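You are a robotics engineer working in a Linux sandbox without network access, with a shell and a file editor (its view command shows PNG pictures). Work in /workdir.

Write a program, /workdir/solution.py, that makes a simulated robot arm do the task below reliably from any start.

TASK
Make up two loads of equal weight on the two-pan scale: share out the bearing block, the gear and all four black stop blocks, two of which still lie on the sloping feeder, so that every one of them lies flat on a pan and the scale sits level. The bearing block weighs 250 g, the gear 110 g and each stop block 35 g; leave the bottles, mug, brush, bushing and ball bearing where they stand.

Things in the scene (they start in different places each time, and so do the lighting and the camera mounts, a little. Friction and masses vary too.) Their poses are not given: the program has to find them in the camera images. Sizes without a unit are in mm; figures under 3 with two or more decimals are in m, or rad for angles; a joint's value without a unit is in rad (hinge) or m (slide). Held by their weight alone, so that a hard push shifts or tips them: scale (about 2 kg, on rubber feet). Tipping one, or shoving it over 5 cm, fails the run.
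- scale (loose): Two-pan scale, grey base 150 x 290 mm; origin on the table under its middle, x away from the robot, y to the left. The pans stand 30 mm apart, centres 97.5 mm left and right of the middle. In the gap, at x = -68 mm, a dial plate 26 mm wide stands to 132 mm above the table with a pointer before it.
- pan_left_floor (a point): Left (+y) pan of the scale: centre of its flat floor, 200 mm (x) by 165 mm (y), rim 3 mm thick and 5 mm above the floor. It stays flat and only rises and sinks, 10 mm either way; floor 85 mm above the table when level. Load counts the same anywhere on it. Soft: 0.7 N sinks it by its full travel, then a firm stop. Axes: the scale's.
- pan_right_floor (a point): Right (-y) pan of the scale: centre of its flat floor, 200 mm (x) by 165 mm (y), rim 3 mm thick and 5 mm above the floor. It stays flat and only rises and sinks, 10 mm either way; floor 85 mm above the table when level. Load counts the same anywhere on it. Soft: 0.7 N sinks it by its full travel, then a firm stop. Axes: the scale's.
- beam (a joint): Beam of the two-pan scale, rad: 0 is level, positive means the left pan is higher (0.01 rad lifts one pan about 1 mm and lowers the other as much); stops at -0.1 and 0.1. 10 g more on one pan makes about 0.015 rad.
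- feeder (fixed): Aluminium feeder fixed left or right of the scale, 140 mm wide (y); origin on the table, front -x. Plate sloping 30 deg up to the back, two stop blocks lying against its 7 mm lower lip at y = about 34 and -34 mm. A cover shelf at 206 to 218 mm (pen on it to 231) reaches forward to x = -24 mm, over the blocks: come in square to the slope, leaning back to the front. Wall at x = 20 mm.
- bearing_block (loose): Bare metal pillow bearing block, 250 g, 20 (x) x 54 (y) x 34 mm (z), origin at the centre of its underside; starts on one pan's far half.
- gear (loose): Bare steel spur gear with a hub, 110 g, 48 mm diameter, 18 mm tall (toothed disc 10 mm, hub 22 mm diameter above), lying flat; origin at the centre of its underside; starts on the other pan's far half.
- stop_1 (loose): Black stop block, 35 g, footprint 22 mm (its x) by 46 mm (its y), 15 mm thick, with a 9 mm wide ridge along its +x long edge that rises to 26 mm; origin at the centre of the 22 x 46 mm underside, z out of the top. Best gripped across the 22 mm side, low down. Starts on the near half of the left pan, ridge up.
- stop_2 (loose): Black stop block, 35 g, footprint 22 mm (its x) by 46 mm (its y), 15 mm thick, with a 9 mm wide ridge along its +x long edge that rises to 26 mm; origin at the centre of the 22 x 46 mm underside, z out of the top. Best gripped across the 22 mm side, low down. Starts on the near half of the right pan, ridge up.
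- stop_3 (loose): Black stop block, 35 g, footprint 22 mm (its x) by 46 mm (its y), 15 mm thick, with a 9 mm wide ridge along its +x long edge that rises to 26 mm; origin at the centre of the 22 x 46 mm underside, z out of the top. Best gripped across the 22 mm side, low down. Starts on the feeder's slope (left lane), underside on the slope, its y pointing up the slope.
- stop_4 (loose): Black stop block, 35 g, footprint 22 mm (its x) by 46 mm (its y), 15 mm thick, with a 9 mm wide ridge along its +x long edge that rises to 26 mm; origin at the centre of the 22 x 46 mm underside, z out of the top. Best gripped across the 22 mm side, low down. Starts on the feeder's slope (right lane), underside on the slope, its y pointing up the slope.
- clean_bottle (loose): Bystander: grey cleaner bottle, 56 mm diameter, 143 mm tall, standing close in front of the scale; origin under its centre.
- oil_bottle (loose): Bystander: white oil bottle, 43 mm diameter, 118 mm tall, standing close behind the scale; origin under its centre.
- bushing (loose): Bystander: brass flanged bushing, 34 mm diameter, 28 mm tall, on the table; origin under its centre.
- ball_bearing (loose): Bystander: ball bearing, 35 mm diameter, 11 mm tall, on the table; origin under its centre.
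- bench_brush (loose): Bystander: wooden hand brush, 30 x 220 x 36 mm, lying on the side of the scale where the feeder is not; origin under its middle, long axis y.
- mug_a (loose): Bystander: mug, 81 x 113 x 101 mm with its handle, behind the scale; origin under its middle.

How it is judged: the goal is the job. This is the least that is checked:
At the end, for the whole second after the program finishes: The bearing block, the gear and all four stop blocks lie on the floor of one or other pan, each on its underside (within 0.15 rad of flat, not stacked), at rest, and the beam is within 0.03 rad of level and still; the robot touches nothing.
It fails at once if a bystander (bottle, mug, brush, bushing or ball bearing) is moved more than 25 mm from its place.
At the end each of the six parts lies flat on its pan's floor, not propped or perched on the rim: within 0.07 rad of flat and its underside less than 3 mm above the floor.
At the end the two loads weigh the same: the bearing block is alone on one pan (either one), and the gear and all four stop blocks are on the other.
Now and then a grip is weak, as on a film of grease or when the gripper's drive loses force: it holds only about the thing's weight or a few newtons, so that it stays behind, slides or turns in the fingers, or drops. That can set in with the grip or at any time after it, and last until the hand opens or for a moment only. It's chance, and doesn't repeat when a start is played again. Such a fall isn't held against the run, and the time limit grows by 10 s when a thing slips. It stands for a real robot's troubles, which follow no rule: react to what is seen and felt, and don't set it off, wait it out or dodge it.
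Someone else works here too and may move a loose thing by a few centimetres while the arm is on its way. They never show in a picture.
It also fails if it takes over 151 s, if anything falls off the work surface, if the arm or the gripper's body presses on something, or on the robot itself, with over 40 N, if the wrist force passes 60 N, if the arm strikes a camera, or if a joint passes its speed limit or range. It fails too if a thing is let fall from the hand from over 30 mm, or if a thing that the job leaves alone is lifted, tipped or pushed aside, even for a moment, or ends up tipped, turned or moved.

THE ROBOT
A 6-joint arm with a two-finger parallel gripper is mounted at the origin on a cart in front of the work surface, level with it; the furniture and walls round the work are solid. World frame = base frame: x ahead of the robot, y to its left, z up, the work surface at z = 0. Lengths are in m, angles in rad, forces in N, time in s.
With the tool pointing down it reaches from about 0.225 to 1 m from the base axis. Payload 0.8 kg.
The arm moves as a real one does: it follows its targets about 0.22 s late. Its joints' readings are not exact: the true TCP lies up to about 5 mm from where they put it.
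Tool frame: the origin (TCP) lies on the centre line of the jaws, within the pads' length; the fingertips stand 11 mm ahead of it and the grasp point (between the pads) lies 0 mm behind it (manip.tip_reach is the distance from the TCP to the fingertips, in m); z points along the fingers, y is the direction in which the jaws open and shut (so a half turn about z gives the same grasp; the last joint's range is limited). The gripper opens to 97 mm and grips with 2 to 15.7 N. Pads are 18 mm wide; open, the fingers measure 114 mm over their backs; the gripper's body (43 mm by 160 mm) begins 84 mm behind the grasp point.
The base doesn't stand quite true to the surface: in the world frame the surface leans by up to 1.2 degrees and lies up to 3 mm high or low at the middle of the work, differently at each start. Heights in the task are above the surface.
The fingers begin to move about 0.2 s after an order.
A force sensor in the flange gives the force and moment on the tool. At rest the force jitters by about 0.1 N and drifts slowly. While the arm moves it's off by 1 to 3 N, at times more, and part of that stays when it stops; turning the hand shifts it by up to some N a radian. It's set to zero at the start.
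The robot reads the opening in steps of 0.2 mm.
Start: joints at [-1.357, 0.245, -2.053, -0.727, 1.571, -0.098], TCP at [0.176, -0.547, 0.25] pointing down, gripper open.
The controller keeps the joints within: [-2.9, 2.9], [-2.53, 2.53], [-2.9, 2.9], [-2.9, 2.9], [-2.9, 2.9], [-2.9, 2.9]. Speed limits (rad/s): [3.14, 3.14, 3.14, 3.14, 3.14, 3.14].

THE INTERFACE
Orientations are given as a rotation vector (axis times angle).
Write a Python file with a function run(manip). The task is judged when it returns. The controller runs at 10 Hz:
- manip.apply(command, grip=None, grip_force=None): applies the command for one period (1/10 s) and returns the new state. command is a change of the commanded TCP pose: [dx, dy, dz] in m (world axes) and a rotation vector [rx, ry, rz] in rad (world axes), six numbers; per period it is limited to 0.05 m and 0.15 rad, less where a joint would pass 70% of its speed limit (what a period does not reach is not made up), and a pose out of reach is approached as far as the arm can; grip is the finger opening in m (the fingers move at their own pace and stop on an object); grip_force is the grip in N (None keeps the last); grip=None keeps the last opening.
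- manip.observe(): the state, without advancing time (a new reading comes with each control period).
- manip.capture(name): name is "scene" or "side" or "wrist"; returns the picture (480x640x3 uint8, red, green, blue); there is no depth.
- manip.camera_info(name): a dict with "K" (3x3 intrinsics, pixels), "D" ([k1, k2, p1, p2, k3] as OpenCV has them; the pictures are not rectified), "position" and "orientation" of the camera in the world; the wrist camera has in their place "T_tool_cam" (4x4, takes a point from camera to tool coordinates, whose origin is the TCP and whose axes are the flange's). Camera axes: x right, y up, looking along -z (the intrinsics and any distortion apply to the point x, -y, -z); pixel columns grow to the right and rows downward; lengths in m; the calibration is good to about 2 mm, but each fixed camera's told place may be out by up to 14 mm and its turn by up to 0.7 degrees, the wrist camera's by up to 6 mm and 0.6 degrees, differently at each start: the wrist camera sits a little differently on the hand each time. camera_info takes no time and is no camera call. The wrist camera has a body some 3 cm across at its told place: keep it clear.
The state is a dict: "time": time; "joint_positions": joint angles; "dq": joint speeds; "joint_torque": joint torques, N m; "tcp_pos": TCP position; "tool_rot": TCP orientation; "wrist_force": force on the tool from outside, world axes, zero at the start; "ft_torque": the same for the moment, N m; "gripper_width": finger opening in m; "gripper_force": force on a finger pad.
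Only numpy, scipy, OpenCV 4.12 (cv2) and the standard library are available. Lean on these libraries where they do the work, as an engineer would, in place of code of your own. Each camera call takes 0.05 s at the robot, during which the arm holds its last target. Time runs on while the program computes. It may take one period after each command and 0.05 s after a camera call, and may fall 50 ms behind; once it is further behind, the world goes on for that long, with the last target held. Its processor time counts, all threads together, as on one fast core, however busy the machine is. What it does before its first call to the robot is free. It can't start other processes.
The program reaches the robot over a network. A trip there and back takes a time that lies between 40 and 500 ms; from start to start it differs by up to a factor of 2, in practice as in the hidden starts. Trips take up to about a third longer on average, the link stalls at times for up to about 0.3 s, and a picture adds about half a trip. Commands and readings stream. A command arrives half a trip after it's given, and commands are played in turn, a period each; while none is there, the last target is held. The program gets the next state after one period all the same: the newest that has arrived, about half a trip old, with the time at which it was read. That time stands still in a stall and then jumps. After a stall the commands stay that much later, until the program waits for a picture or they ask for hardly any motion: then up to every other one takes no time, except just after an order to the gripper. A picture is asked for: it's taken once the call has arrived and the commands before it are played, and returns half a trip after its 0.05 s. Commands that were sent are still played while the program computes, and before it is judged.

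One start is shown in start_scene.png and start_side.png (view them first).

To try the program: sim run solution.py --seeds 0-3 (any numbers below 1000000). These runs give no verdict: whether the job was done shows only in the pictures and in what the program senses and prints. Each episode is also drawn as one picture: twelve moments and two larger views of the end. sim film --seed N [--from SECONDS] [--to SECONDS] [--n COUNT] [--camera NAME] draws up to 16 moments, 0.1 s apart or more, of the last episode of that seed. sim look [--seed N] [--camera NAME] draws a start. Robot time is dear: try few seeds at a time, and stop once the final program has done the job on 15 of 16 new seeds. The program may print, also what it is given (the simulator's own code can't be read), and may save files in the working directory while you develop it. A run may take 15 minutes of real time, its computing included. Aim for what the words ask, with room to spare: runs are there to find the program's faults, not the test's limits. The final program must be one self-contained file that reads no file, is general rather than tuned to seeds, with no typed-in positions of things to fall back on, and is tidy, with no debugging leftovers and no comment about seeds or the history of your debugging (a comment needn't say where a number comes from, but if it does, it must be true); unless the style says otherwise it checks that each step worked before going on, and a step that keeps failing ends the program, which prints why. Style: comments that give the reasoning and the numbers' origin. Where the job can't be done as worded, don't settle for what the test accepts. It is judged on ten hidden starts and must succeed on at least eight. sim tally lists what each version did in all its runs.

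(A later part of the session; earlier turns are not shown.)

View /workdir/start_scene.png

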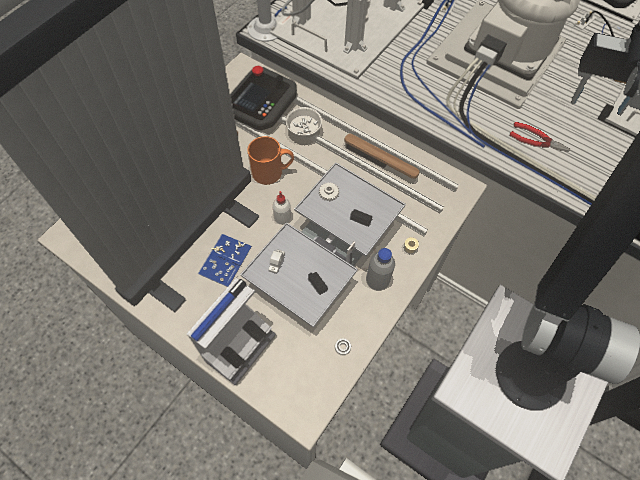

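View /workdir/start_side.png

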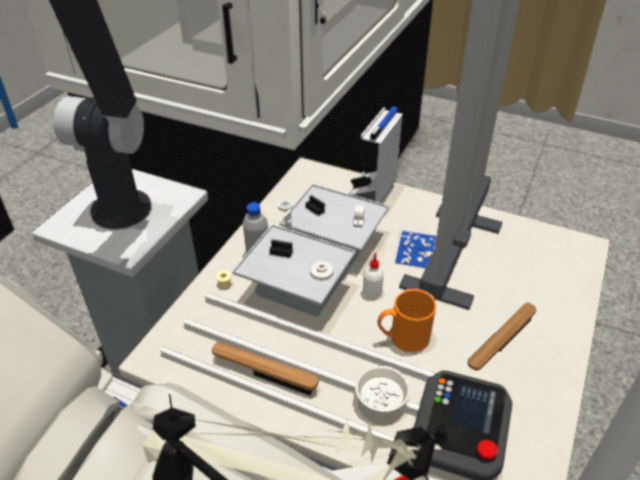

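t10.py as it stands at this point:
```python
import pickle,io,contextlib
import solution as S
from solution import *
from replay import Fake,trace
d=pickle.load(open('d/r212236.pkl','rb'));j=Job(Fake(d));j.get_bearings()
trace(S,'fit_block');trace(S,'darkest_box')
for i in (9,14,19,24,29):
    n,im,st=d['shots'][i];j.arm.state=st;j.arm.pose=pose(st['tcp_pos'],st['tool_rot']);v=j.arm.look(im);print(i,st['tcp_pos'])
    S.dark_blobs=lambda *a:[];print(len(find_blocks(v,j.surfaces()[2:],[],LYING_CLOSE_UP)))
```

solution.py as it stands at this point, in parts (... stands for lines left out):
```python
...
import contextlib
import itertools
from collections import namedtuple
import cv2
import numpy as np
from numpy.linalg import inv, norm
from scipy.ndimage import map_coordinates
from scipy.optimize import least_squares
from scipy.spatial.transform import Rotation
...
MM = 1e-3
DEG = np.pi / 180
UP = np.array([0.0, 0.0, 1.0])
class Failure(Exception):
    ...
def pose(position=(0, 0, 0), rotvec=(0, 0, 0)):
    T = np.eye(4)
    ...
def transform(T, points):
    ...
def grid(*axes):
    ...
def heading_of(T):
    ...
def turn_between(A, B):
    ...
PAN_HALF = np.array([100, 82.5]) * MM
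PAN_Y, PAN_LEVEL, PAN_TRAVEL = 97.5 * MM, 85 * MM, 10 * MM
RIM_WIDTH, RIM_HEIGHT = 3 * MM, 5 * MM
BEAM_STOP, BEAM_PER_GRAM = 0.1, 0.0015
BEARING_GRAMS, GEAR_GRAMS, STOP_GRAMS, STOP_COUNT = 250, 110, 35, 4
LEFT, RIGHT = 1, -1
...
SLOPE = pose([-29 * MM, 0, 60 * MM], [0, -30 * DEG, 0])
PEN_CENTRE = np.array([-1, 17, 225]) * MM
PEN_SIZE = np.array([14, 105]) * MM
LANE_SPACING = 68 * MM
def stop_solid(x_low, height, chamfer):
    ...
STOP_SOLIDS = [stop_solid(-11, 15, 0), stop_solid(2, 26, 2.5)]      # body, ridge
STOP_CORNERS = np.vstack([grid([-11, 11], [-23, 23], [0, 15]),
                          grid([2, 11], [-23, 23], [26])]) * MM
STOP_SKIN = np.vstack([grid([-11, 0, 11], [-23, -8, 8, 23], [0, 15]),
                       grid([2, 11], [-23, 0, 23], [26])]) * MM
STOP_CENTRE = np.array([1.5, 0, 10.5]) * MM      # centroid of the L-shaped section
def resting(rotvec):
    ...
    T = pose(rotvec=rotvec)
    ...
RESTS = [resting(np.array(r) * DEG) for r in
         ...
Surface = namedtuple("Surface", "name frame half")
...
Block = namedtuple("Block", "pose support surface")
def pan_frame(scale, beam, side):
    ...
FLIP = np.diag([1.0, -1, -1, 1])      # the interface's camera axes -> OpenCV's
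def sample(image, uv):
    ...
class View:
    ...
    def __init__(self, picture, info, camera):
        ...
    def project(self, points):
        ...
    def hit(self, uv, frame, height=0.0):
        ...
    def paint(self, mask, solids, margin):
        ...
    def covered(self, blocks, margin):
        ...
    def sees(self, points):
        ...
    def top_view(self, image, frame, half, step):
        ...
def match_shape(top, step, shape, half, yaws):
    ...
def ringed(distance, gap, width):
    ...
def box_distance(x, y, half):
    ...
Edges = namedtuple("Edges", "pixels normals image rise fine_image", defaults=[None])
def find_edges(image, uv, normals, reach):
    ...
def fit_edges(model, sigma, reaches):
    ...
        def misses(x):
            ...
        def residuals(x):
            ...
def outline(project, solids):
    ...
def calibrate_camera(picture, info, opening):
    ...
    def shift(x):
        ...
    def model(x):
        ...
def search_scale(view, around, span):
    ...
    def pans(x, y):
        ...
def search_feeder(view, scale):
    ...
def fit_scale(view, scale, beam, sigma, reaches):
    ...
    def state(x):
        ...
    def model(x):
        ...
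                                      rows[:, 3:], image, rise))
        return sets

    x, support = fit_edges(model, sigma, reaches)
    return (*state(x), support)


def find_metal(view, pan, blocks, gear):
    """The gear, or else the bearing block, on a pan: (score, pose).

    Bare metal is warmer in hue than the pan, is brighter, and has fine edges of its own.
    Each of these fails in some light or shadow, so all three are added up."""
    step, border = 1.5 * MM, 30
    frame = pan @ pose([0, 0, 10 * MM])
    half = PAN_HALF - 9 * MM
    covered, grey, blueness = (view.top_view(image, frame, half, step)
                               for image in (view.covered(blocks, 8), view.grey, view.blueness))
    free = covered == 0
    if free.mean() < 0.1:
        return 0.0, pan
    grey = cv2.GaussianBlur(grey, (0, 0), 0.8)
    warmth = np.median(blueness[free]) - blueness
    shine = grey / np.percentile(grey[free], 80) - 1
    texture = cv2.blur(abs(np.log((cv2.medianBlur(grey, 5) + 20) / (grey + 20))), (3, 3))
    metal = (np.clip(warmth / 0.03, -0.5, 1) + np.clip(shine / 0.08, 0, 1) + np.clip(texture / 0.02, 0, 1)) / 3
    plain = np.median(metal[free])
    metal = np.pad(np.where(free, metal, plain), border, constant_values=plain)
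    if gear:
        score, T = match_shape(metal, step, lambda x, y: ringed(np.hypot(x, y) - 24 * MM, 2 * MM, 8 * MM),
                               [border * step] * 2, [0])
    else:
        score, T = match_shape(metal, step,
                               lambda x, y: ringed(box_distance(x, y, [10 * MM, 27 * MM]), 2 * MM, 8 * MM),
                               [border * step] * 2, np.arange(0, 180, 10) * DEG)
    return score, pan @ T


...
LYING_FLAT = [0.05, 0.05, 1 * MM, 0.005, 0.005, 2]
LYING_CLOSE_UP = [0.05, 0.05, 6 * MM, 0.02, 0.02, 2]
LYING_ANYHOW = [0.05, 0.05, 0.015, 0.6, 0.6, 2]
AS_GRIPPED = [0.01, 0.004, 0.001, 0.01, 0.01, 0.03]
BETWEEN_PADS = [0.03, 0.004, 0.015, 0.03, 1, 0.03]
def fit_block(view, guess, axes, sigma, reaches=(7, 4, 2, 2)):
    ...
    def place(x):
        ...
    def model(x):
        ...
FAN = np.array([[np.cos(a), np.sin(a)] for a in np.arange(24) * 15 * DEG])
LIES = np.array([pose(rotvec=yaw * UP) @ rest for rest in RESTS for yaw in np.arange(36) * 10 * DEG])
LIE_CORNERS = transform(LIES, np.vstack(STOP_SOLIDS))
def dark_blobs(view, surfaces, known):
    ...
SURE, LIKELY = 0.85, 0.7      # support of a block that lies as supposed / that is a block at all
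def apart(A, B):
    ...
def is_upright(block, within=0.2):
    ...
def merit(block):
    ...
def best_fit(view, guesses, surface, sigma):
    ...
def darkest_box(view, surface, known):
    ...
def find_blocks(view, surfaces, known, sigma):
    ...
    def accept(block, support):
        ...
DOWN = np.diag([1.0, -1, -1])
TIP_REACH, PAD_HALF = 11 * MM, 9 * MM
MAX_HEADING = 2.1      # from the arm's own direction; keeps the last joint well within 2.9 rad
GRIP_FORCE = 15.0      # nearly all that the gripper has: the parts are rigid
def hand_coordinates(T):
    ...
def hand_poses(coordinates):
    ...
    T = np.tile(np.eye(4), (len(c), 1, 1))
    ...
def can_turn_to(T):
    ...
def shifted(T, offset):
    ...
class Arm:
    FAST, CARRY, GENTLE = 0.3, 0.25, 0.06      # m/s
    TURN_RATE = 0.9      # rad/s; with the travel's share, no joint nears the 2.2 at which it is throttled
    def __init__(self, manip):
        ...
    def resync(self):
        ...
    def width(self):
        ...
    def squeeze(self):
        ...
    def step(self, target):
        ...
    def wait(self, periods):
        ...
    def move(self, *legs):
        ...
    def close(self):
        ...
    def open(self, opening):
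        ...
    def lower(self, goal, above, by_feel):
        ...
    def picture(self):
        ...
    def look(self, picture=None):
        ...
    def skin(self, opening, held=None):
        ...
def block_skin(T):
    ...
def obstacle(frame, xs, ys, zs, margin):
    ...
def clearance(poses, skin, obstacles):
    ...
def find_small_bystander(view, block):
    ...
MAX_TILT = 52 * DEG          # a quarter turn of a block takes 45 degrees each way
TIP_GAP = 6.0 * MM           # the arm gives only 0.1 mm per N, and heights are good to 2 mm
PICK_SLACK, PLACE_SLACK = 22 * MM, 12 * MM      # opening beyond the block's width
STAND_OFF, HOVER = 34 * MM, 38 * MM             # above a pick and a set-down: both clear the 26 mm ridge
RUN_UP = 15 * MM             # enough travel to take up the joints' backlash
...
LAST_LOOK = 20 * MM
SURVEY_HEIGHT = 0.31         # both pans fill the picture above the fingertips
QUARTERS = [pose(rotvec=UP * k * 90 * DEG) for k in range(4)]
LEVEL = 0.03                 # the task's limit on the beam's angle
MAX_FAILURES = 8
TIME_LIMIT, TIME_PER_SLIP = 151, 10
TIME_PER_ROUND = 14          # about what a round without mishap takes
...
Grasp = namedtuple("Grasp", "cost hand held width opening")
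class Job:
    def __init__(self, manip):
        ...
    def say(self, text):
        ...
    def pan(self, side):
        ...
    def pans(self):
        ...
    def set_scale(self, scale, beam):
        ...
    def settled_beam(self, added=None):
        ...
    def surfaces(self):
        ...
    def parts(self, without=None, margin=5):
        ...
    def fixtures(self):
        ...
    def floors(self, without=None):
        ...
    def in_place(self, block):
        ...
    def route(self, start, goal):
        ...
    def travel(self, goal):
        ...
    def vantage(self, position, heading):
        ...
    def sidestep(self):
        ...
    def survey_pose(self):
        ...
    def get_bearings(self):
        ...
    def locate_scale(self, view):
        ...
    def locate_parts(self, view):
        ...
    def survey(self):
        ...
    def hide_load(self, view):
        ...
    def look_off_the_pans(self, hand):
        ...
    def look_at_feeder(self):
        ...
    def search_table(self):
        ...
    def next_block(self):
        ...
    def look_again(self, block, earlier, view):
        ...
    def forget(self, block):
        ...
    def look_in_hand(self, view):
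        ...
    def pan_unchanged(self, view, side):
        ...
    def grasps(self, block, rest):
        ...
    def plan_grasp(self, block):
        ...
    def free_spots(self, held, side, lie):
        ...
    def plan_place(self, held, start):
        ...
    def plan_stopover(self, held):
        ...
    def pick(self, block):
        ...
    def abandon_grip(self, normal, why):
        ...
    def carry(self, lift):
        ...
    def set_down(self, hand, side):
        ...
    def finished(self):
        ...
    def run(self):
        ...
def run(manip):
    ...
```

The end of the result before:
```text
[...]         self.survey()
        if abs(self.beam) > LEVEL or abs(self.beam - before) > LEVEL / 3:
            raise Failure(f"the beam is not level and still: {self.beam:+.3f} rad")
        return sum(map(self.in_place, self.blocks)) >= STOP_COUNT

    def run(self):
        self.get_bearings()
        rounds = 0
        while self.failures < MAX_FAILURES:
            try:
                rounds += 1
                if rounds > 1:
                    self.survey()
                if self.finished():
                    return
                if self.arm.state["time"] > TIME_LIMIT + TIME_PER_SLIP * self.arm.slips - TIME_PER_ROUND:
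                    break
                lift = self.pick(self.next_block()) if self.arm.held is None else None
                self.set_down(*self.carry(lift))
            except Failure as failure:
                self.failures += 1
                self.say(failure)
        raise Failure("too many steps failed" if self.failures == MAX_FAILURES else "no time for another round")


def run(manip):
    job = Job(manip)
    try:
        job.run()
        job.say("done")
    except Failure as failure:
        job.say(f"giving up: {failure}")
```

```bash
cd /workdir && sed -n 892,1066p solution.py; cat replay.py; cp solution.py solution_prev.py
```

```text
    def sidestep(self):
        """After a failure, look from a little to one side: glints and shadows then fall elsewhere."""
        return (0, 0.02, -0.02)[self.failures % 3]

    def survey_pose(self):
        # 20 mm short of the middle and 19 mm aside centre the off-axis camera on the pans.
        position = transform(self.scale, [-0.02, 0.019 + self.sidestep(), SURVEY_HEIGHT])
        return hand_poses([*position, heading_of(self.scale), 0, 0])[0]

    # ------------------------------------------------------------------ looking

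    def get_bearings(self):
        """Find the scale and the feeder, calibrate the wrist camera, and choose the pan."""
        manip, arm = self.arm.manip, self.arm
        info = manip.camera_info("scene")
        scene = View(manip.capture("scene"), info, pose(info["position"], info["orientation"]) @ FLIP)
        # The search covers the middle of the arm's reach (0.225 to 1 m) straight ahead.
        rough = self.scale = search_scale(scene, pose([0.6, 0, 0]), np.array([0.2, 0.2]))
        self.feeder = search_feeder(scene, rough)
        above = arm.pose.copy()
        above[2, 3] = SURVEY_HEIGHT
        arm.move((above, Arm.FAST), (self.survey_pose(), Arm.FAST))
        picture = arm.picture()
        arm.mount = calibrate_camera(picture, arm.info, arm.width)
        view = arm.look(picture)
        self.locate_scale(view)
        # The scene camera's error is much the same at the feeder as at the scale.
        self.feeder = shifted(self.feeder, self.scale[:3, 3] - rough[:3, 3])
        # At the start the bearing block's pan is 140 g the heavier and sits on its stop.
        if abs(self.beam) < BEAM_STOP / 2:
            raise Failure("cannot tell which pan carries the bearing block")
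        self.target = LEFT if self.beam > 0 else RIGHT
        self.say(f"the gear is on the {'left' if self.target == LEFT else 'right'} pan")
        self.locate_parts(view)

    def locate_scale(self, view):
        """Fit the scale from scratch, since it is loose too and the beam may have swung."""
        sigma = [0.05, 0.05, 0.01, 0.02, 0.02, 0.5, 0.5]
        rough = search_scale(view, pose(self.scale[:3, 3] * [1, 1, 0]), np.array([0.06, 0.06]))
        best = max((fit_scale(view, rough, beam, sigma, (12, 6, 3, 2))
                    for beam in (-0.75 * BEAM_STOP, 0, 0.75 * BEAM_STOP)), key=lambda fit: fit[2])
        if best[2] < 0.55:
            raise Failure("the scale's pans were not found")
        self.set_scale(*best[:2])

    def locate_parts(self, view):
        # Known blocks are looked for first: that tells apart blocks that have come to touch.
        known = []
        for old in self.blocks:
            block = best_fit(view, [old.pose], old.surface, LYING_FLAT)
            if block.support > SURE and all(apart(block.pose, b.pose) > 15 * MM for b in known):
                known.append(block)
        self.blocks = known + find_blocks(view, self.pans(), known, LYING_FLAT)
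        for pan in self.pans():
            score, self.metal[pan.name] = find_metal(view, pan.frame, self.blocks, pan.name == self.target)
            if score < 0.07:
                raise Failure("the gear or the bearing block is not on its pan")

    def survey(self):
        self.travel(self.survey_pose())
        view = self.arm.look()
        self.hide_load(view)
        self.locate_scale(view)
        self.locate_parts(view)

    def hide_load(self, view):
        if self.arm.held is not None:
            view.paint(view.hidden, [transform(self.arm.pose @ self.arm.held, STOP_CORNERS)], 6)

    def look_off_the_pans(self, hand):
        self.travel(hand)
        view = self.arm.look()
        blocks = find_blocks(view, self.surfaces(), self.blocks, LYING_CLOSE_UP)
        # The feeder's dark base can pass for a block, so keep only as many as are missing.
        blocks = sorted((b for b in blocks if b.surface.name in ("feeder", "table")), key=merit, reverse=True)
        self.elsewhere = blocks[:max(STOP_COUNT - len(self.blocks), 1)]

    def look_at_feeder(self):
        # Leaning back 40 degrees, 0.12 m off the slope, the camera sees in under the shelf.
        tilted = pose(SLOPE[:3, 3], [0, -40 * DEG, 0]) @ pose([0.01, 0.019 + self.sidestep(), 0.12], [np.pi, 0, 0])
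        self.look_off_the_pans(self.feeder @ tilted)
        lanes = [b.pose for b in self.elsewhere if b.surface.name == "feeder" and is_upright(b)]
        if not self.feeder_fitted and len(lanes) == 2 and abs(apart(*lanes) - LANE_SPACING) < 10 * MM:
            # Both blocks lie against the lip, which fixes the feeder better than the pen does.
            left, right = sorted((T[:3, 3] for T in lanes), key=lambda p: -p[1])
            yaw = np.arctan2(right[0] - left[0], left[1] - right[1])
            self.feeder = pose((left + right) / 2, yaw * UP) @ pose(-SLOPE[:3, 3])
            self.feeder_fitted = True

    def search_table(self):
        """Look for a fallen block below the way from the feeder to the pans."""
        side = np.sign(self.feeder[1, 3] - self.scale[1, 3])
        for x, y in ((-0.12, 0.26), (-0.02, 0.21), (-0.15, 0.05)):
            position = transform(self.scale, [x, side * y, SURVEY_HEIGHT - 0.04])
            self.look_off_the_pans(self.vantage(position, heading_of(self.scale)))
            if self.elsewhere:
                return

    def next_block(self):
        """A block that is not yet in place and can be gripped, or else one that is in its way."""
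        astray = [b for b in self.blocks if not self.in_place(b)]
        if not astray:
            self.look_at_feeder()
            if not self.elsewhere:
                self.search_table()
            # Clear sightings first, and of these the nearest, so none is carried over another.
            astray = sorted(self.elsewhere,
                            key=lambda b: (b.support < SURE, norm(b.pose[:2, 3] - self.scale[:2, 3])))
        if not astray:
            raise Failure("a stop block is nowhere to be seen")
        neighbours = sorted((b for b in self.blocks if 15 * MM < apart(b.pose, astray[0].pose) < 60 * MM),
                            key=lambda b: apart(b.pose, astray[0].pose))
        for block in astray + neighbours:
            with contextlib.suppress(Failure):
                self.plan_grasp(block)
                return block
        raise Failure("there is no room to grip the block")

    def look_again(self, block, earlier, view):
        """The block's pose from close by, wherever it is now.

        Earlier views only help to judge how it lies: they carry other errors of the arm."""
        surface = block.surface
        guess, _ = fit_block(view, block.pose, surface.frame, LYING_FLAT, (22, 12))
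        fits = [Block(*fit_block(view, guess, surface.frame, LYING_CLOSE_UP), surface)]
        if fits[0].support < 0.92 or not is_upright(fits[0]):
            others = [b for b in self.blocks + self.elsewhere if apart(b.pose, block.pose) > 15 * MM]
            nearby = [(s, poses) for _, s, poses in dark_blobs(view, self.surfaces(), others)
                      if apart(poses[0], block.pose) < 70 * MM]
            guesses = [(surface, [guess])] + nearby[:1]
            for sigma in (LYING_CLOSE_UP, LYING_ANYHOW):      # it may lean on the rim or on a part
                fits += [Block(*fit_block(view, T, s.frame, sigma), s) for s, poses in guesses for T in poses]
                if max(map(merit, fits)) > SURE:
                    break
        fits = [fit for fit in sorted(fits, key=merit, reverse=True)[:4] if merit(fit) > LIKELY]
        if not fits:
            raise Failure("the block is no longer where it was")
        best = max(fits, key=lambda fit: merit(fit) + sum(
            fit_block(v, fit.pose, fit.surface.frame, LYING_CLOSE_UP, (16, 8, 4, 2))[1] for v in earlier))
        self.forget(block)
        (self.blocks if best.surface.name in (LEFT, RIGHT) else self.elsewhere).append(best)
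        return best

    def forget(self, block):
        self.blocks = [b for b in self.blocks if b is not block]
        self.elsewhere = [b for b in self.elsewhere if b is not block]

    def look_in_hand(self, view):
        """The block's pose in the hand; with a weak grip it slides or turns between the pads."""
        hand, held = self.arm.pose, self.arm.held
        if self.arm.width < 14 * MM:      # only the ridge is left between the pads
            ridge_foot = transform(held, np.array([6.5, 0, 15]) * MM)
            held = pose([0, -ridge_foot[1], max(TIP_REACH - ridge_foot[2], 0)]) @ held
        # A silhouette can fit several poses, so a change must fit clearly better than none.
        best, support = fit_block(view, hand @ held, hand, AS_GRIPPED, (6, 3, 2))
        for slide, turn in itertools.product((0, 8 * MM), np.array([0, 25, -25, 55, -55, 85, -85]) * DEG):
            if support > SURE:
                break
            guess = hand @ pose([0, 0, slide], [0, turn, 0]) @ held
            T, s = fit_block(view, guess, hand, BETWEEN_PADS, (16, 8, 4, 2))
            if s > support + 0.1:
                best, support = T, s
        return inv(hand) @ best if support > LIKELY else held

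    def pan_unchanged(self, view, side):
        """Are the scale and those parts on one pan that show still where they were?

        Also refits the scale: from close by, the arm's and the camera's errors of some
        5 mm are those that count for setting the block down."""
        # Sideways first: with all unknowns free at once, the fit can seize the wrong rim edge.
        scale, _, _ = fit_scale(view, self.scale, self.beam, [0.02, 0.02] + [1e-4] * 5, (20, 10))
        scale, beam, support = fit_scale(view, scale, self.beam,
                                         [0.02, 0.02, 0.005, 0.01, 0.01, 0.05, 0.005], (7, 4, 2))
        if support < 0.5 or norm(scale[:3, 3] - self.scale[:3, 3]) > 12 * MM:
            return False
import pickle,time,sys
import solution as S
from solution import *
np.set_printoptions(precision=4,suppress=True,linewidth=170)
class Fake:
    def __init__(s,d,skip=()): s.d=d;s.k=0;s.st=d['shots'][0][2];s.q=[];s.skip=skip
    def camera_info(s,n): return s.d['info'][n]
    def observe(s): return s.st
    def apply(s,*a,**k):
        if s.q: s.st=s.q.pop(0)
        return s.st
    def capture(s,n):
        while s.k in s.skip: s.k+=1
        if s.k>=len(s.d['shots']): raise SystemExit
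        _,im,s.st=s.d['shots'][s.k];print('--- shot',s.k);s.k+=1
        t1=s.d['shots'][s.k][2]['time'] if s.k<len(s.d['shots']) else 1e9
        s.q=[x for x in s.d['log'] if s.st['time']<x['time']<=t1];return im
def desc(r):
    if isinstance(r,Block): return f'B({r.surface.name} {transform(r.pose,STOP_CENTRE)*1e3} up={r.pose[2,:3].round(2)} s={r.support:.2f})'
    if isinstance(r,np.ndarray) and r.shape==(4,4): return f'T({(r[:3,3]*1e3).round(1)} {Rotation.from_matrix(r[:3,:3]).as_rotvec().round(2)})'
    if isinstance(r,(list,tuple)): return '['+', '.join(map(desc,r))+']'
    if isinstance(r,float): return '%.3f'%r
    return str(r)
def trace(o,n):
    f=getattr(o,n)
    def g(*a,**k):
        r=f(*a,**k);print('   ',n,desc(r));return r
    setattr(o,n,g)
if __name__=='__main__':
    for n in sys.argv[2].split(','):
        if n: trace(Job if hasattr(Job,n) else S,n)
    S.run(Fake(pickle.load(open(sys.argv[1],'rb')),[int(x) for x in sys.argv[3:]]))
```

```bash
cd /workdir && cat > e1.py <<'EOF'
exec(open('ed.py').read())
rep('''    Bare metal is warmer in hue than the pan, is brighter, and has fine edges of its own.
    Each of these fails in some light or shadow, so all three are added up."""''',
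'''    The gear's teeth and hub show as rings of fine edges in any light.  The bearing block has
    fewer edges, so its warmer hue and its shine are added; each alone fails in some light."""''')
rep('''    warmth = np.median(blueness[free]) - blueness
    shine = grey / np.percentile(grey[free], 80) - 1
    texture = cv2.blur(abs(np.log((cv2.medianBlur(grey, 5) + 20) / (grey + 20))), (3, 3))
    metal = (np.clip(warmth / 0.03, -0.5, 1) + np.clip(shine / 0.08, 0, 1) + np.clip(texture / 0.02, 0, 1)) / 3
    plain = np.median(metal[free])
    metal = np.pad(np.where(free, metal, plain), border, constant_values=plain)
    if gear:
        score, T = match_shape(metal, step, lambda x, y: ringed(np.hypot(x, y) - 24 * MM, 2 * MM, 8 * MM),
                               [border * step] * 2, [0])
    else:
        score, T = match_shape(metal, step,
                               lambda x, y: ringed(box_distance(x, y, [10 * MM, 27 * MM]), 2 * MM, 8 * MM),
                               [border * step] * 2, np.arange(0, 180, 10) * DEG)
    return score, pan @ T
''','''    texture = cv2.blur(abs(np.log((cv2.medianBlur(grey, 5) + 20) / (grey + 20))), (3, 3))
    metal = np.clip(texture / 0.02, 0, 1)
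    if not gear:
        warmth = np.median(blueness[free]) - blueness
        shine = grey / np.percentile(grey[free], 80) - 1
        metal = (metal + np.clip(warmth / 0.03, -0.5, 1) + np.clip(shine / 0.08, 0, 1)) / 3
    plain = np.median(metal[free])
    metal = np.pad(np.where(free, metal, plain), border, constant_values=plain)
    shape, yaws = (gear_rings, [0]) if gear else (bearing_patch, np.arange(0, 180, 10) * DEG)
    score, T = match_shape(metal, step, shape, [border * step] * 2, yaws)
    return score, pan @ T
''')
rep('''def find_metal(view''','''def gear_rings(x, y):
    """Edges at the hub (radius 11 mm) and the teeth (to 24 mm); none between them or outside."""
    return np.array([1, 0, -1, 0, 1, 0, -1, 0])[np.digitize(np.hypot(x, y) / MM, [12, 14.5, 17.5, 20, 25, 28, 34])]


def bearing_patch(x, y):
    return ringed(box_distance(x, y, [10 * MM, 27 * MM]), 2 * MM, 8 * MM)


def find_metal(view''')
save()
EOF
python3 e1.py; ls d/*.pkl | wc -l
cat > t10.py <<'EOF'
import glob,pickle,io,contextlib,sys,importlib
S=importlib.import_module(sys.argv[1])
import numpy as np
from replay import Fake
for f in sorted(glob.glob('d/r*.pkl')):
    d=pickle.load(open(f,'rb'))
    res=[]
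    fm=S.find_metal; pu=S.Job.pan_unchanged; cur=[None]
    def g(v,p,b,gear):
        r=fm(v,p,b,gear)
        if gear:
            if cur[0] is not None: res.append('H%.2f/%.0f'%(r[0],1e3*np.linalg.norm(r[1][:2,3]-cur[0].metal[cur[0].target][:2,3])))
            else: res.append('%.2f'%r[0])
        return r
    def h(s,*a):
        cur[0]=s
        r=pu(s,*a);cur[0]=None
        if not r: res.append('CHANGED')
        return r
    S.find_metal=g;S.Job.pan_unchanged=h
    with contextlib.redirect_stdout(io.StringIO()):
        try: S.run(Fake(d))
        except BaseException as e: pass
    S.find_metal=fm;S.Job.pan_unchanged=pu
    print(f,' '.join(res))
EOF
python3 t10.py solution > a.txt & python3 t10.py solution_prev > b.txt; wait; cat a.txt; echo; cat b.txt
```

```text
30
d/r195814.pkl 0.73 H0.61/0 0.72 0.71 0.71 0.71
d/r196458.pkl 0.52 0.51 0.52 H0.47/1 0.52 0.50 0.50
d/r197253.pkl 0.75 H0.71/5 0.75 0.73 H0.53/1 0.73 0.74
d/r199431.pkl 0.63 H0.58/3 0.63 H0.53/2 0.64 H0.53/3 0.65 0.64
d/r204723.pkl 0.53 0.48 0.49 0.56 0.21 0.66
d/r205933.pkl 0.58 H0.54/1 H0.48/2 0.60 0.60 0.60 H0.59/1 0.58 0.57
d/r207455.pkl 0.77 0.77 H0.77/0 0.77 0.78 0.78 H0.75/1 0.79 0.79
d/r208218.pkl 0.76 H0.70/1 0.74 0.77 H0.76/0 0.00 0.76 0.75
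d/r210735.pkl 0.45 0.50 H0.59/0 0.46 H0.46/1 0.52 0.46
d/r211291.pkl 0.66 H0.69/1 0.70 H0.58/2 0.69 H0.67/3 0.71
d/r212236.pkl 0.50 H0.61/1 0.38 0.32 0.00 0.60 0.57 0.58
d/r213104.pkl 0.49 0.63 H0.68/1 0.62 H0.57/2 0.57 0.60
d/r215382.pkl 0.38 H0.55/2 0.45 0.42 H0.61/1 0.43 0.44
d/r220371.pkl 0.66 H0.59/2 0.69 0.69 H0.65/1 0.69 0.68 0.69 0.69
d/r222158.pkl 0.67 H0.63/1 0.67 0.66 H0.64/3 0.67 0.67
d/r222293.pkl 0.70 H0.68/2 0.71 H0.67/2 0.70 H0.54/1 0.70 0.70
d/r222964.pkl 0.61 H0.64/1 0.61 H0.50/2 0.60 0.59
d/r224875.pkl 0.64 0.65 H0.63/0 0.64 0.65 0.64
d/r225025.pkl 0.70 H0.72/2 0.70 H0.64/1 0.70 0.69 0.70
d/r228689.pkl 0.53 H0.53/3 0.51 0.51 H0.46/1 0.53 0.51
d/r229546.pkl 0.74 0.73 0.72 H0.74/2 0.72 0.73
d/r229587.pkl 0.68 0.67 0.66 H0.69/3 0.65 0.66
d/r233706.pkl 0.67 H0.71/3 0.67 0.63 H0.70/1 0.66 0.63 0.53 0.68
d/r236499.pkl 0.63 H0.62/2 0.63 0.62 H0.57/3 0.61 0.62
d/r237765.pkl 0.66 0.65 H0.69/0 0.66 0.66 H0.63/3 0.67 0.67
d/r246894.pkl 0.70 0.68 H0.70/1 0.67 H0.37/1 0.67
d/r261106.pkl 0.67 H0.70/1 0.67 0.68 0.67 H0.55/3 0.67

d/r195814.pkl 0.48 H0.52/2 0.48 0.48 0.48 0.48
d/r196458.pkl 0.56 0.58 0.58 H0.47/2 0.57 0.56 0.57
d/r197253.pkl 0.20 H0.25/7 0.19 0.19 H0.12/4 0.19 0.20
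d/r199431.pkl 0.50 H0.52/4 0.51 H0.48/2 0.50 H0.42/1 0.50 0.50
d/r204723.pkl 0.45 0.51 0.47 0.44 0.07 0.56
d/r205933.pkl 0.55 H0.41/2 H0.40/1 0.56 0.56 0.56 H0.57/1 0.55 0.55
d/r207455.pkl 0.20 0.21 H0.19/5 0.21 0.20 0.20 H0.21/1 0.20 0.20
d/r208218.pkl 0.22 H0.27/5 0.22 0.22 H0.22/0 0.00 0.22 0.21
d/r210735.pkl 0.50 0.52 H0.56/2 0.52 H0.66/0 0.53 0.51
d/r211291.pkl 0.59 H0.52/2 0.61 H0.43/1 0.59 H0.52/2 0.59
d/r212236.pkl 0.41 H0.38/1 0.37 0.37 0.00 0.48 0.45 0.45
d/r213104.pkl 0.49 0.58 H0.62/1 0.59 H0.61/1 0.56 0.58
d/r215382.pkl 0.41 H0.63/3 0.42 0.41 H0.59/2 0.40 0.43
d/r220371.pkl 0.17 H0.43/15 CHANGED 0.18 H0.20/6 0.18 H0.45/3 0.20 H0.47/4 0.19 0.16 0.18 0.19 0.17 0.18 0.19
d/r222158.pkl 0.56 H0.60/1 0.56 0.57 H0.59/3 0.56 0.57
d/r222293.pkl 0.34 H0.51/0 0.36 H0.53/3 0.36 H0.28/3 0.36 0.36
d/r222964.pkl 0.66 H0.63/5 0.65 H0.59/1 0.64 0.64
d/r224875.pkl 0.67 0.68 H0.69/1 0.68 0.68 0.67
d/r225025.pkl 0.31 H0.40/2 0.30 H0.43/3 0.32 0.30 0.31
d/r228689.pkl 0.54 H0.46/1 0.52 0.52 H0.53/2 0.53 0.54
d/r229546.pkl 0.49 0.48 0.48 H0.54/3 0.48 0.48
d/r229587.pkl 0.56 0.55 0.56 H0.61/3 0.56 0.56
d/r233706.pkl 0.25 H0.30/5 0.18 0.13 H0.16/12 CHANGED 0.15 H0.16/12 CHANGED 0.13 H0.15/12 CHANGED 0.13 0.15 0.13 0.18
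d/r236499.pkl 0.50 H0.47/2 0.51 0.50 H0.57/3 0.49 0.49
d/r237765.pkl 0.62 0.61 H0.61/1 0.62 0.61 H0.58/1 0.62 0.62
d/r246894.pkl 0.38 0.41 H0.37/1 0.43 H0.34/3 0.42
d/r261106.pkl 0.69 H0.68/0 0.69 0.69 0.69 H0.63/3 0.68
```

```bash
cd /workdir && python3 -m pyflakes solution.py; md5sum solution.py; sim run solution.py --seeds 100-103 2>&1 | tail -70
```

```text
08ef65bc037cac5009562beb18af3aa5  solution.py
seed 100: ran (45.5 s, 3.08 s of it while the program computed)
  peaks (forces smoothed over 0.04 s; joint_speed as a share of its limit): {'wrist_N': 3.63, 'joint_speed': 0.44}
  printed:
       4.1 s  the gear is on the left pan
       4.1 s  1 of 4 stop blocks in place, beam at +0.095 rad
      15.0 s  2 of 4 stop blocks in place, beam at +0.093 rad
      28.4 s  3 of 4 stop blocks in place, beam at +0.045 rad
      41.9 s  4 of 4 stop blocks in place, beam at -0.004 rad
      43.6 s  done
seed 101: ran (52.03 s, 3.57 s of it while the program computed)
  peaks (forces smoothed over 0.04 s; joint_speed as a share of its limit): {'wrist_N': 3.35, 'joint_speed': 0.43}
  printed:
       4.7 s  the gear is on the right pan
       4.7 s  1 of 4 stop blocks in place, beam at -0.096 rad
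      17.1 s  2 of 4 stop blocks in place, beam at -0.096 rad
      32.5 s  3 of 4 stop blocks in place, beam at -0.057 rad
      48.3 s  4 of 4 stop blocks in place, beam at -0.004 rad
      50.2 s  done
seed 102: ran (49.34 s, 2.99 s of it while the program computed)
  peaks (forces smoothed over 0.04 s; joint_speed as a share of its limit): {'wrist_N': 6.02, 'joint_speed': 0.46}
  printed:
       4.5 s  the gear is on the left pan
       4.5 s  1 of 4 stop blocks in place, beam at +0.099 rad
      16.6 s  2 of 4 stop blocks in place, beam at +0.097 rad
      30.7 s  3 of 4 stop blocks in place, beam at +0.049 rad
      45.6 s  4 of 4 stop blocks in place, beam at -0.001 rad
      47.5 s  done
seed 103: ran (47.15 s, 3.62 s of it while the program computed)
  peaks (forces smoothed over 0.04 s; joint_speed as a share of its limit): {'wrist_N': 3.65, 'joint_speed': 0.42}
  printed:
       4.0 s  the gear is on the left pan
       4.0 s  1 of 4 stop blocks in place, beam at +0.098 rad
      14.7 s  2 of 4 stop blocks in place, beam at +0.099 rad
      29.0 s  3 of 4 stop blocks in place, beam at +0.061 rad
      43.5 s  4 of 4 stop blocks in place, beam at +0.011 rad
      45.3 s  done
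seed 100 drawn, picture: /workdir/pics/film_40_100.png
seed 101 drawn, picture: /workdir/pics/film_40_101.png
seed 102 drawn, picture: /workdir/pics/film_40_102.png
seed 103 drawn, picture: /workdir/pics/film_40_103.png
4 run
```

View /workdir/pics/film_40_103.png

```bash
cd /workdir && sim run solution.py --seeds 104-109 2>&1 | tail -100
```

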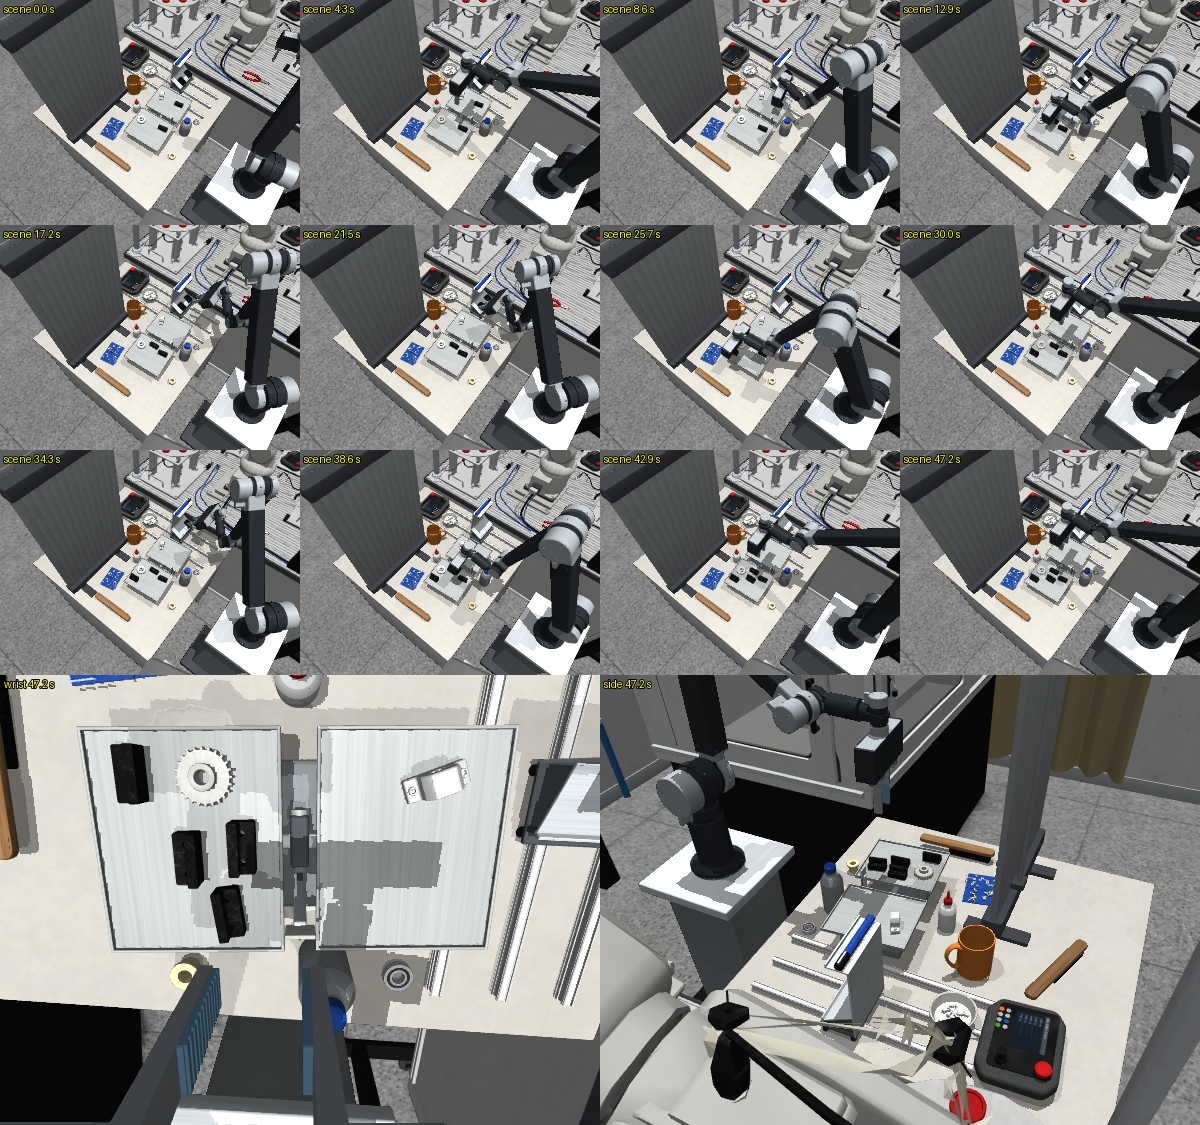

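```text
seed 104: ran (45.87 s, 3.61 s of it while the program computed)
  peaks (forces smoothed over 0.04 s; joint_speed as a share of its limit): {'wrist_N': 3.63, 'joint_speed': 0.45}
  printed:
       4.1 s  the gear is on the right pan
       4.1 s  1 of 4 stop blocks in place, beam at -0.091 rad
      15.2 s  2 of 4 stop blocks in place, beam at -0.090 rad
      28.8 s  3 of 4 stop blocks in place, beam at -0.055 rad
      42.4 s  4 of 4 stop blocks in place, beam at -0.004 rad
      44.1 s  done
seed 105: ran (45.53 s, 3.21 s of it while the program computed)
  peaks (forces smoothed over 0.04 s; joint_speed as a share of its limit): {'wrist_N': 3.56, 'joint_speed': 0.47}
  printed:
       4.2 s  the gear is on the left pan
       4.2 s  1 of 4 stop blocks in place, beam at +0.097 rad
      15.3 s  2 of 4 stop blocks in place, beam at +0.086 rad
      28.4 s  3 of 4 stop blocks in place, beam at +0.034 rad
      41.9 s  4 of 4 stop blocks in place, beam at -0.016 rad
      43.6 s  done
seed 106: ran (52.16 s, 3.1 s of it while the program computed)
  peaks (forces smoothed over 0.04 s; joint_speed as a share of its limit): {'wrist_N': 4.72, 'joint_speed': 0.49}
  printed:
       4.8 s  the gear is on the left pan
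       4.8 s  1 of 4 stop blocks in place, beam at +0.103 rad
      17.1 s  2 of 4 stop blocks in place, beam at +0.102 rad
      32.3 s  3 of 4 stop blocks in place, beam at +0.051 rad
      48.2 s  4 of 4 stop blocks in place, beam at +0.001 rad
      50.2 s  done
seed 107: ran (52.98 s, 3.94 s of it while the program computed)
  peaks (forces smoothed over 0.04 s; joint_speed as a share of its limit): {'wrist_N': 5.0, 'joint_speed': 0.47}
  printed:
       4.6 s  the gear is on the right pan
       4.6 s  1 of 4 stop blocks in place, beam at -0.097 rad
      17.8 s  2 of 4 stop blocks in place, beam at -0.098 rad
      33.4 s  3 of 4 stop blocks in place, beam at -0.048 rad
      49.1 s  4 of 4 stop blocks in place, beam at +0.004 rad
      51.0 s  done
seed 108: ran (47.35 s, 3.35 s of it while the program computed)
  peaks (forces smoothed over 0.04 s; joint_speed as a share of its limit): {'wrist_N': 4.02, 'joint_speed': 0.46}
  printed:
       4.1 s  the gear is on the right pan
       4.1 s  1 of 4 stop blocks in place, beam at -0.090 rad
      15.4 s  2 of 4 stop blocks in place, beam at -0.092 rad
      29.6 s  3 of 4 stop blocks in place, beam at -0.043 rad
      43.6 s  4 of 4 stop blocks in place, beam at +0.008 rad
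      45.4 s  done
seed 109: ran (53.85 s, 3.73 s of it while the program computed)
  peaks (forces smoothed over 0.04 s; joint_speed as a share of its limit): {'wrist_N': 3.08, 'joint_speed': 0.44}
  printed:
       4.3 s  the gear is on the right pan
       4.3 s  1 of 4 stop blocks in place, beam at -0.107 rad
      10.2 s  the block slipped out of the fingers
      11.7 s  1 of 4 stop blocks in place, beam at -0.106 rad
      23.0 s  2 of 4 stop blocks in place, beam at -0.097 rad
      36.6 s  3 of 4 stop blocks in place, beam at -0.049 rad
      50.3 s  4 of 4 stop blocks in place, beam at +0.001 rad
      52.0 s  done
seed 104 drawn, picture: /workdir/pics/film_46_104.png
seed 105 drawn, picture: /workdir/pics/film_46_105.png
seed 106 drawn, picture: /workdir/pics/film_46_106.png
seed 107 drawn, picture: /workdir/pics/film_46_107.png
seed 108 drawn, picture: /workdir/pics/film_46_108.png
seed 109 drawn, picture: /workdir/pics/film_46_109.png
6 run
```

```bash
cd /workdir && sim run solution.py --seeds 110-115 2>&1 | tail -100; sim tally | tail -4
```

```text
seed 110: ran (45.45 s, 2.88 s of it while the program computed)
  peaks (forces smoothed over 0.04 s; joint_speed as a share of its limit): {'wrist_N': 3.74, 'joint_speed': 0.44}
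  printed:
       4.1 s  the gear is on the left pan
       4.1 s  1 of 4 stop blocks in place, beam at +0.097 rad
      15.3 s  2 of 4 stop blocks in place, beam at +0.095 rad
      28.6 s  3 of 4 stop blocks in place, beam at +0.048 rad
      41.9 s  4 of 4 stop blocks in place, beam at -0.003 rad
      43.6 s  done
seed 111: ran (45.96 s, 2.5 s of it while the program computed)
  peaks (forces smoothed over 0.04 s; joint_speed as a share of its limit): {'wrist_N': 4.08, 'joint_speed': 0.41}
  printed:
       4.3 s  the gear is on the right pan
       4.3 s  1 of 4 stop blocks in place, beam at -0.101 rad
      15.3 s  2 of 4 stop blocks in place, beam at -0.099 rad
      28.6 s  3 of 4 stop blocks in place, beam at -0.049 rad
      42.5 s  4 of 4 stop blocks in place, beam at +0.002 rad
      44.2 s  done
seed 112: ran (47.87 s, 2.8 s of it while the program computed)
  peaks (forces smoothed over 0.04 s; joint_speed as a share of its limit): {'wrist_N': 4.09, 'joint_speed': 0.49}
  printed:
       4.4 s  the gear is on the right pan
       4.4 s  1 of 4 stop blocks in place, beam at -0.103 rad
      16.1 s  2 of 4 stop blocks in place, beam at -0.101 rad
      29.9 s  3 of 4 stop blocks in place, beam at -0.060 rad
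      44.2 s  4 of 4 stop blocks in place, beam at -0.009 rad
      46.0 s  done
seed 113: ran (46.93 s, 3.12 s of it while the program computed)
  peaks (forces smoothed over 0.04 s; joint_speed as a share of its limit): {'wrist_N': 4.21, 'joint_speed': 0.46}
  printed:
       4.3 s  the gear is on the left pan
       4.3 s  1 of 4 stop blocks in place, beam at +0.100 rad
      15.5 s  2 of 4 stop blocks in place, beam at +0.092 rad
      29.4 s  3 of 4 stop blocks in place, beam at +0.044 rad
      43.3 s  4 of 4 stop blocks in place, beam at -0.008 rad
      45.0 s  done
seed 114: ran (48.88 s, 3.02 s of it while the program computed)
  peaks (forces smoothed over 0.04 s; joint_speed as a share of its limit): {'wrist_N': 5.15, 'joint_speed': 0.45}
  printed:
       4.6 s  the gear is on the right pan
       4.6 s  1 of 4 stop blocks in place, beam at -0.103 rad
      16.0 s  2 of 4 stop blocks in place, beam at -0.095 rad
      30.3 s  3 of 4 stop blocks in place, beam at -0.045 rad
      45.1 s  4 of 4 stop blocks in place, beam at +0.005 rad
      47.0 s  done
seed 115: ran (49.49 s, 3.65 s of it while the program computed)
  peaks (forces smoothed over 0.04 s; joint_speed as a share of its limit): {'wrist_N': 4.12, 'joint_speed': 0.43}
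  printed:
       4.3 s  the gear is on the left pan
       4.3 s  1 of 4 stop blocks in place, beam at +0.092 rad
      15.5 s  2 of 4 stop blocks in place, beam at +0.094 rad
      32.1 s  3 of 4 stop blocks in place, beam at +0.045 rad
      45.9 s  4 of 4 stop blocks in place, beam at -0.007 rad
      47.6 s  done
seed 110 drawn, picture: /workdir/pics/film_52_110.png
seed 111 drawn, picture: /workdir/pics/film_52_111.png
seed 112 drawn, picture: /workdir/pics/film_52_112.png
seed 113 drawn, picture: /workdir/pics/film_52_113.png
seed 114 drawn, picture: /workdir/pics/film_52_114.png
seed 115 drawn, picture: /workdir/pics/film_52_115.png
6 run
version 16, dev.py: 3 runs, on seeds 25-27; peak wrist force 6 N, highest fall 0 mm, largest shift of a thing to be left alone 0 mm
version 17, dev.py: 1 runs, on seeds 8; peak wrist force 4 N, highest fall 34 mm, largest shift of a thing to be left alone 0 mm
version 18, dev.py: 1 runs, on seeds 5; peak wrist force 4 N, highest fall 22 mm, largest shift of a thing to be left alone 0 mm
version 19, solution.py as it stands: 16 runs, on seeds 100-115; peak wrist force 6 N, highest fall 0 mm, largest shift of a thing to be left alone 0 mm
```

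```bash
cd /workdir && python3 - <<'EOF'
import cv2,glob,numpy as np
ims=[]
for s in range(100,116):
    im=cv2.imread(glob.glob(f'pics/film_*_{s}.png')[0])[675:1025,30:560].copy()
    cv2.putText(im,str(s),(440,340),0,1,(0,0,255),2);ims.append(im)
cv2.imwrite('m.png',np.vstack([np.hstack(ims[i:i+4]) for i in range(0,16,4)]))
EOF
md5sum solution.py; grep -n -i "seed\|debug\|open(\|pickle\|TODO" solution.py; awk 'length>125' solution.py | wc -l; wc -l solution.py
```

View /workdir/m.png

```text
08ef65bc037cac5009562beb18af3aa5  solution.py
665:    def open(self, opening):
1245:        arm.open(min(arm.width + PLACE_SLACK, 0.09))
1291:        arm.open(arm.width + PLACE_SLACK)
0
1333 solution.py
```

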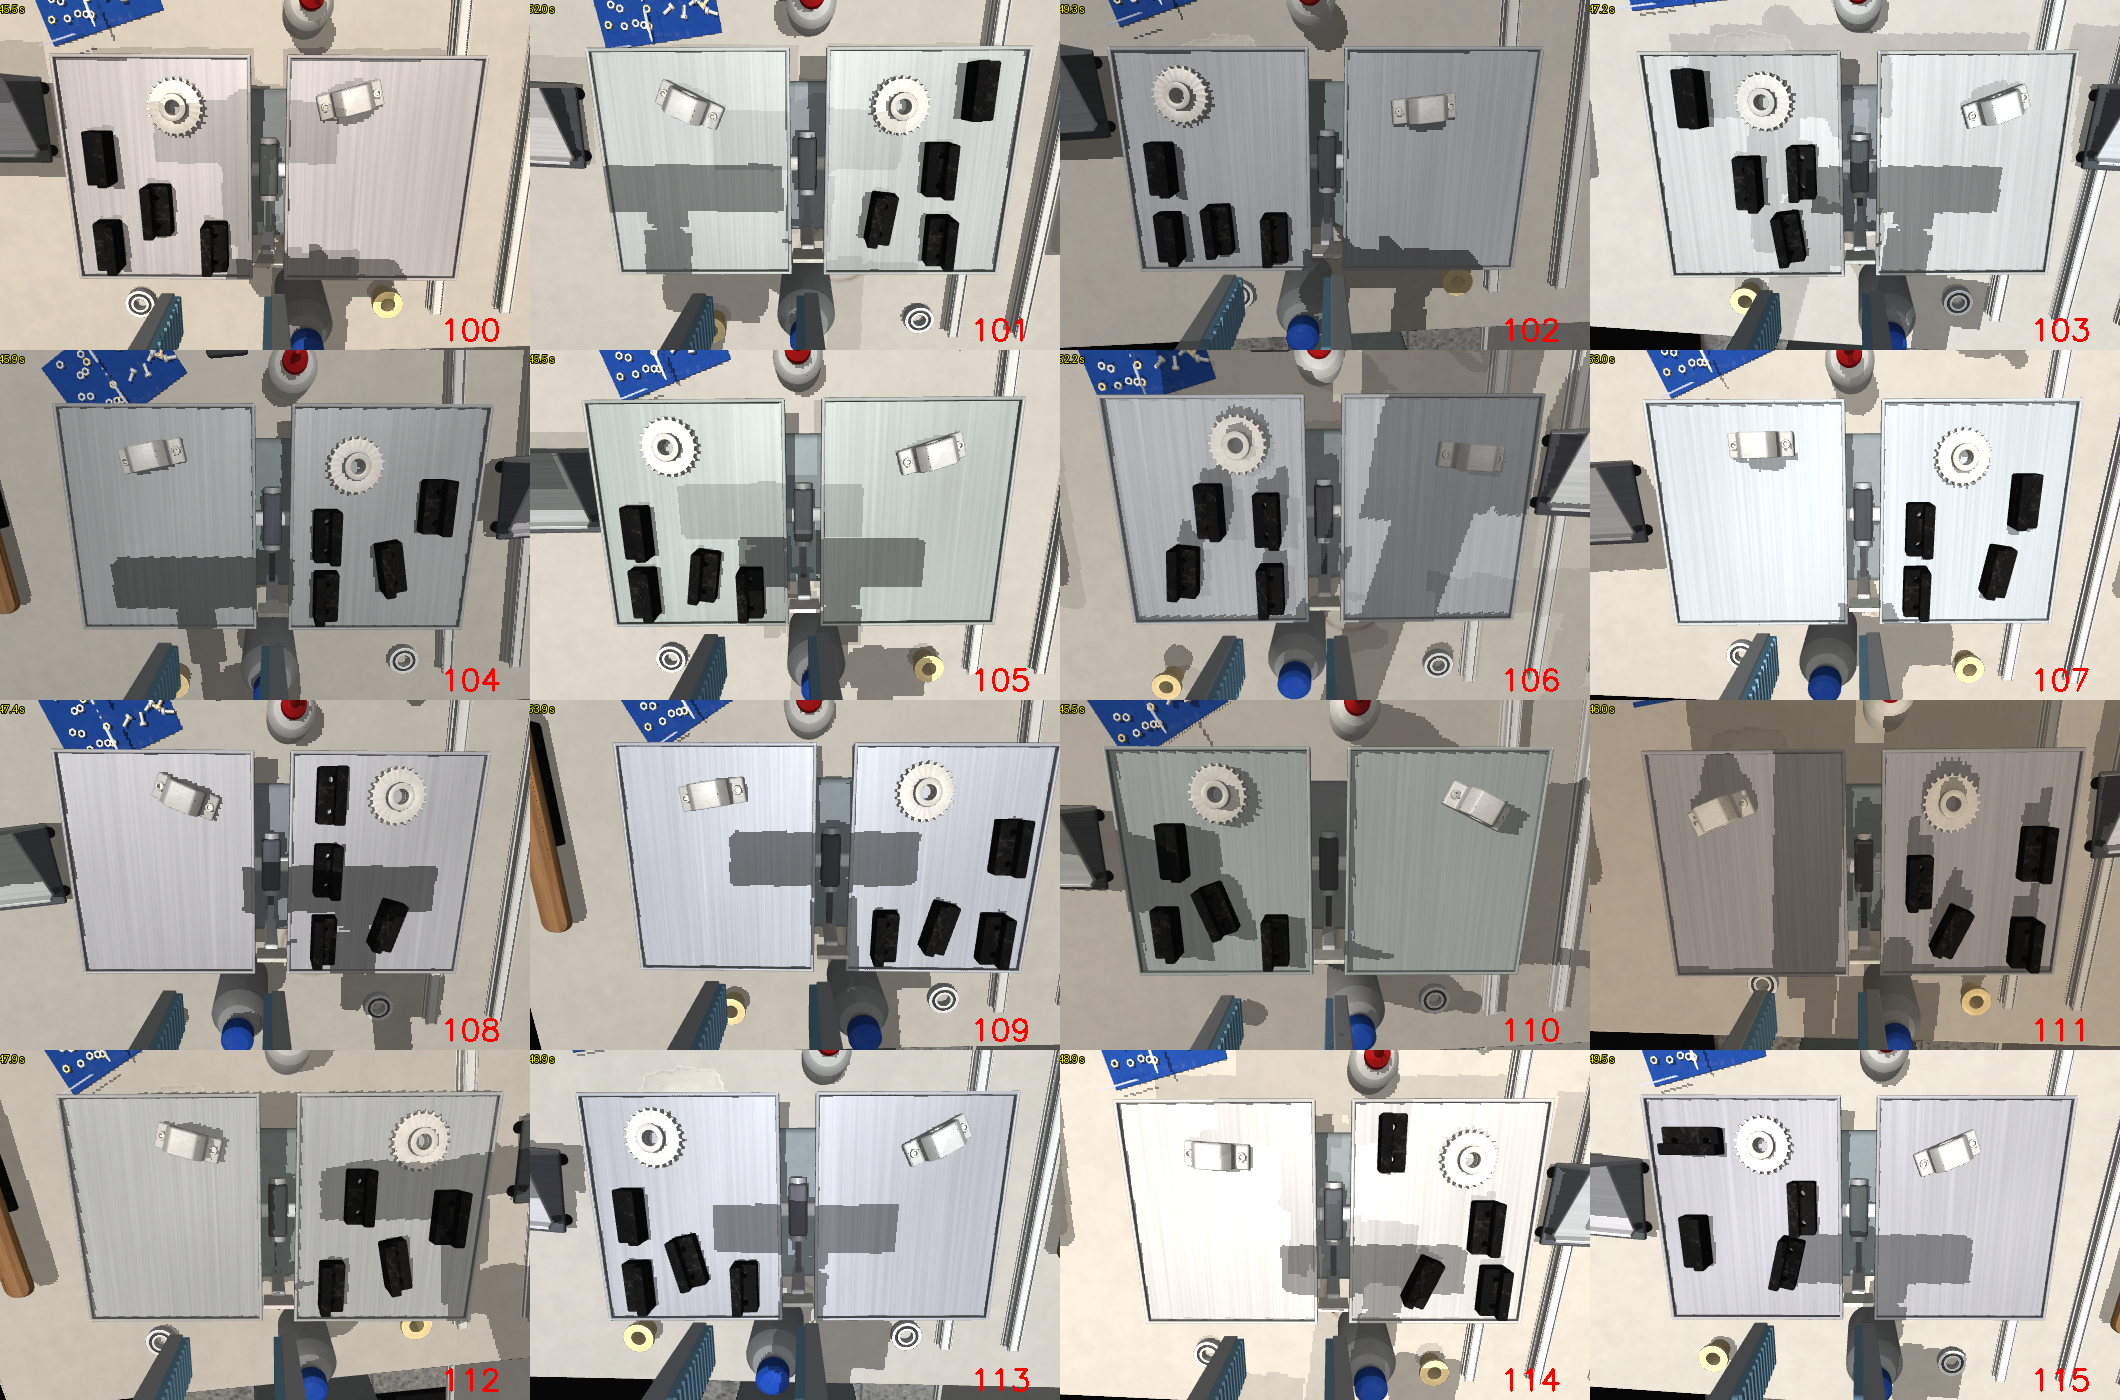

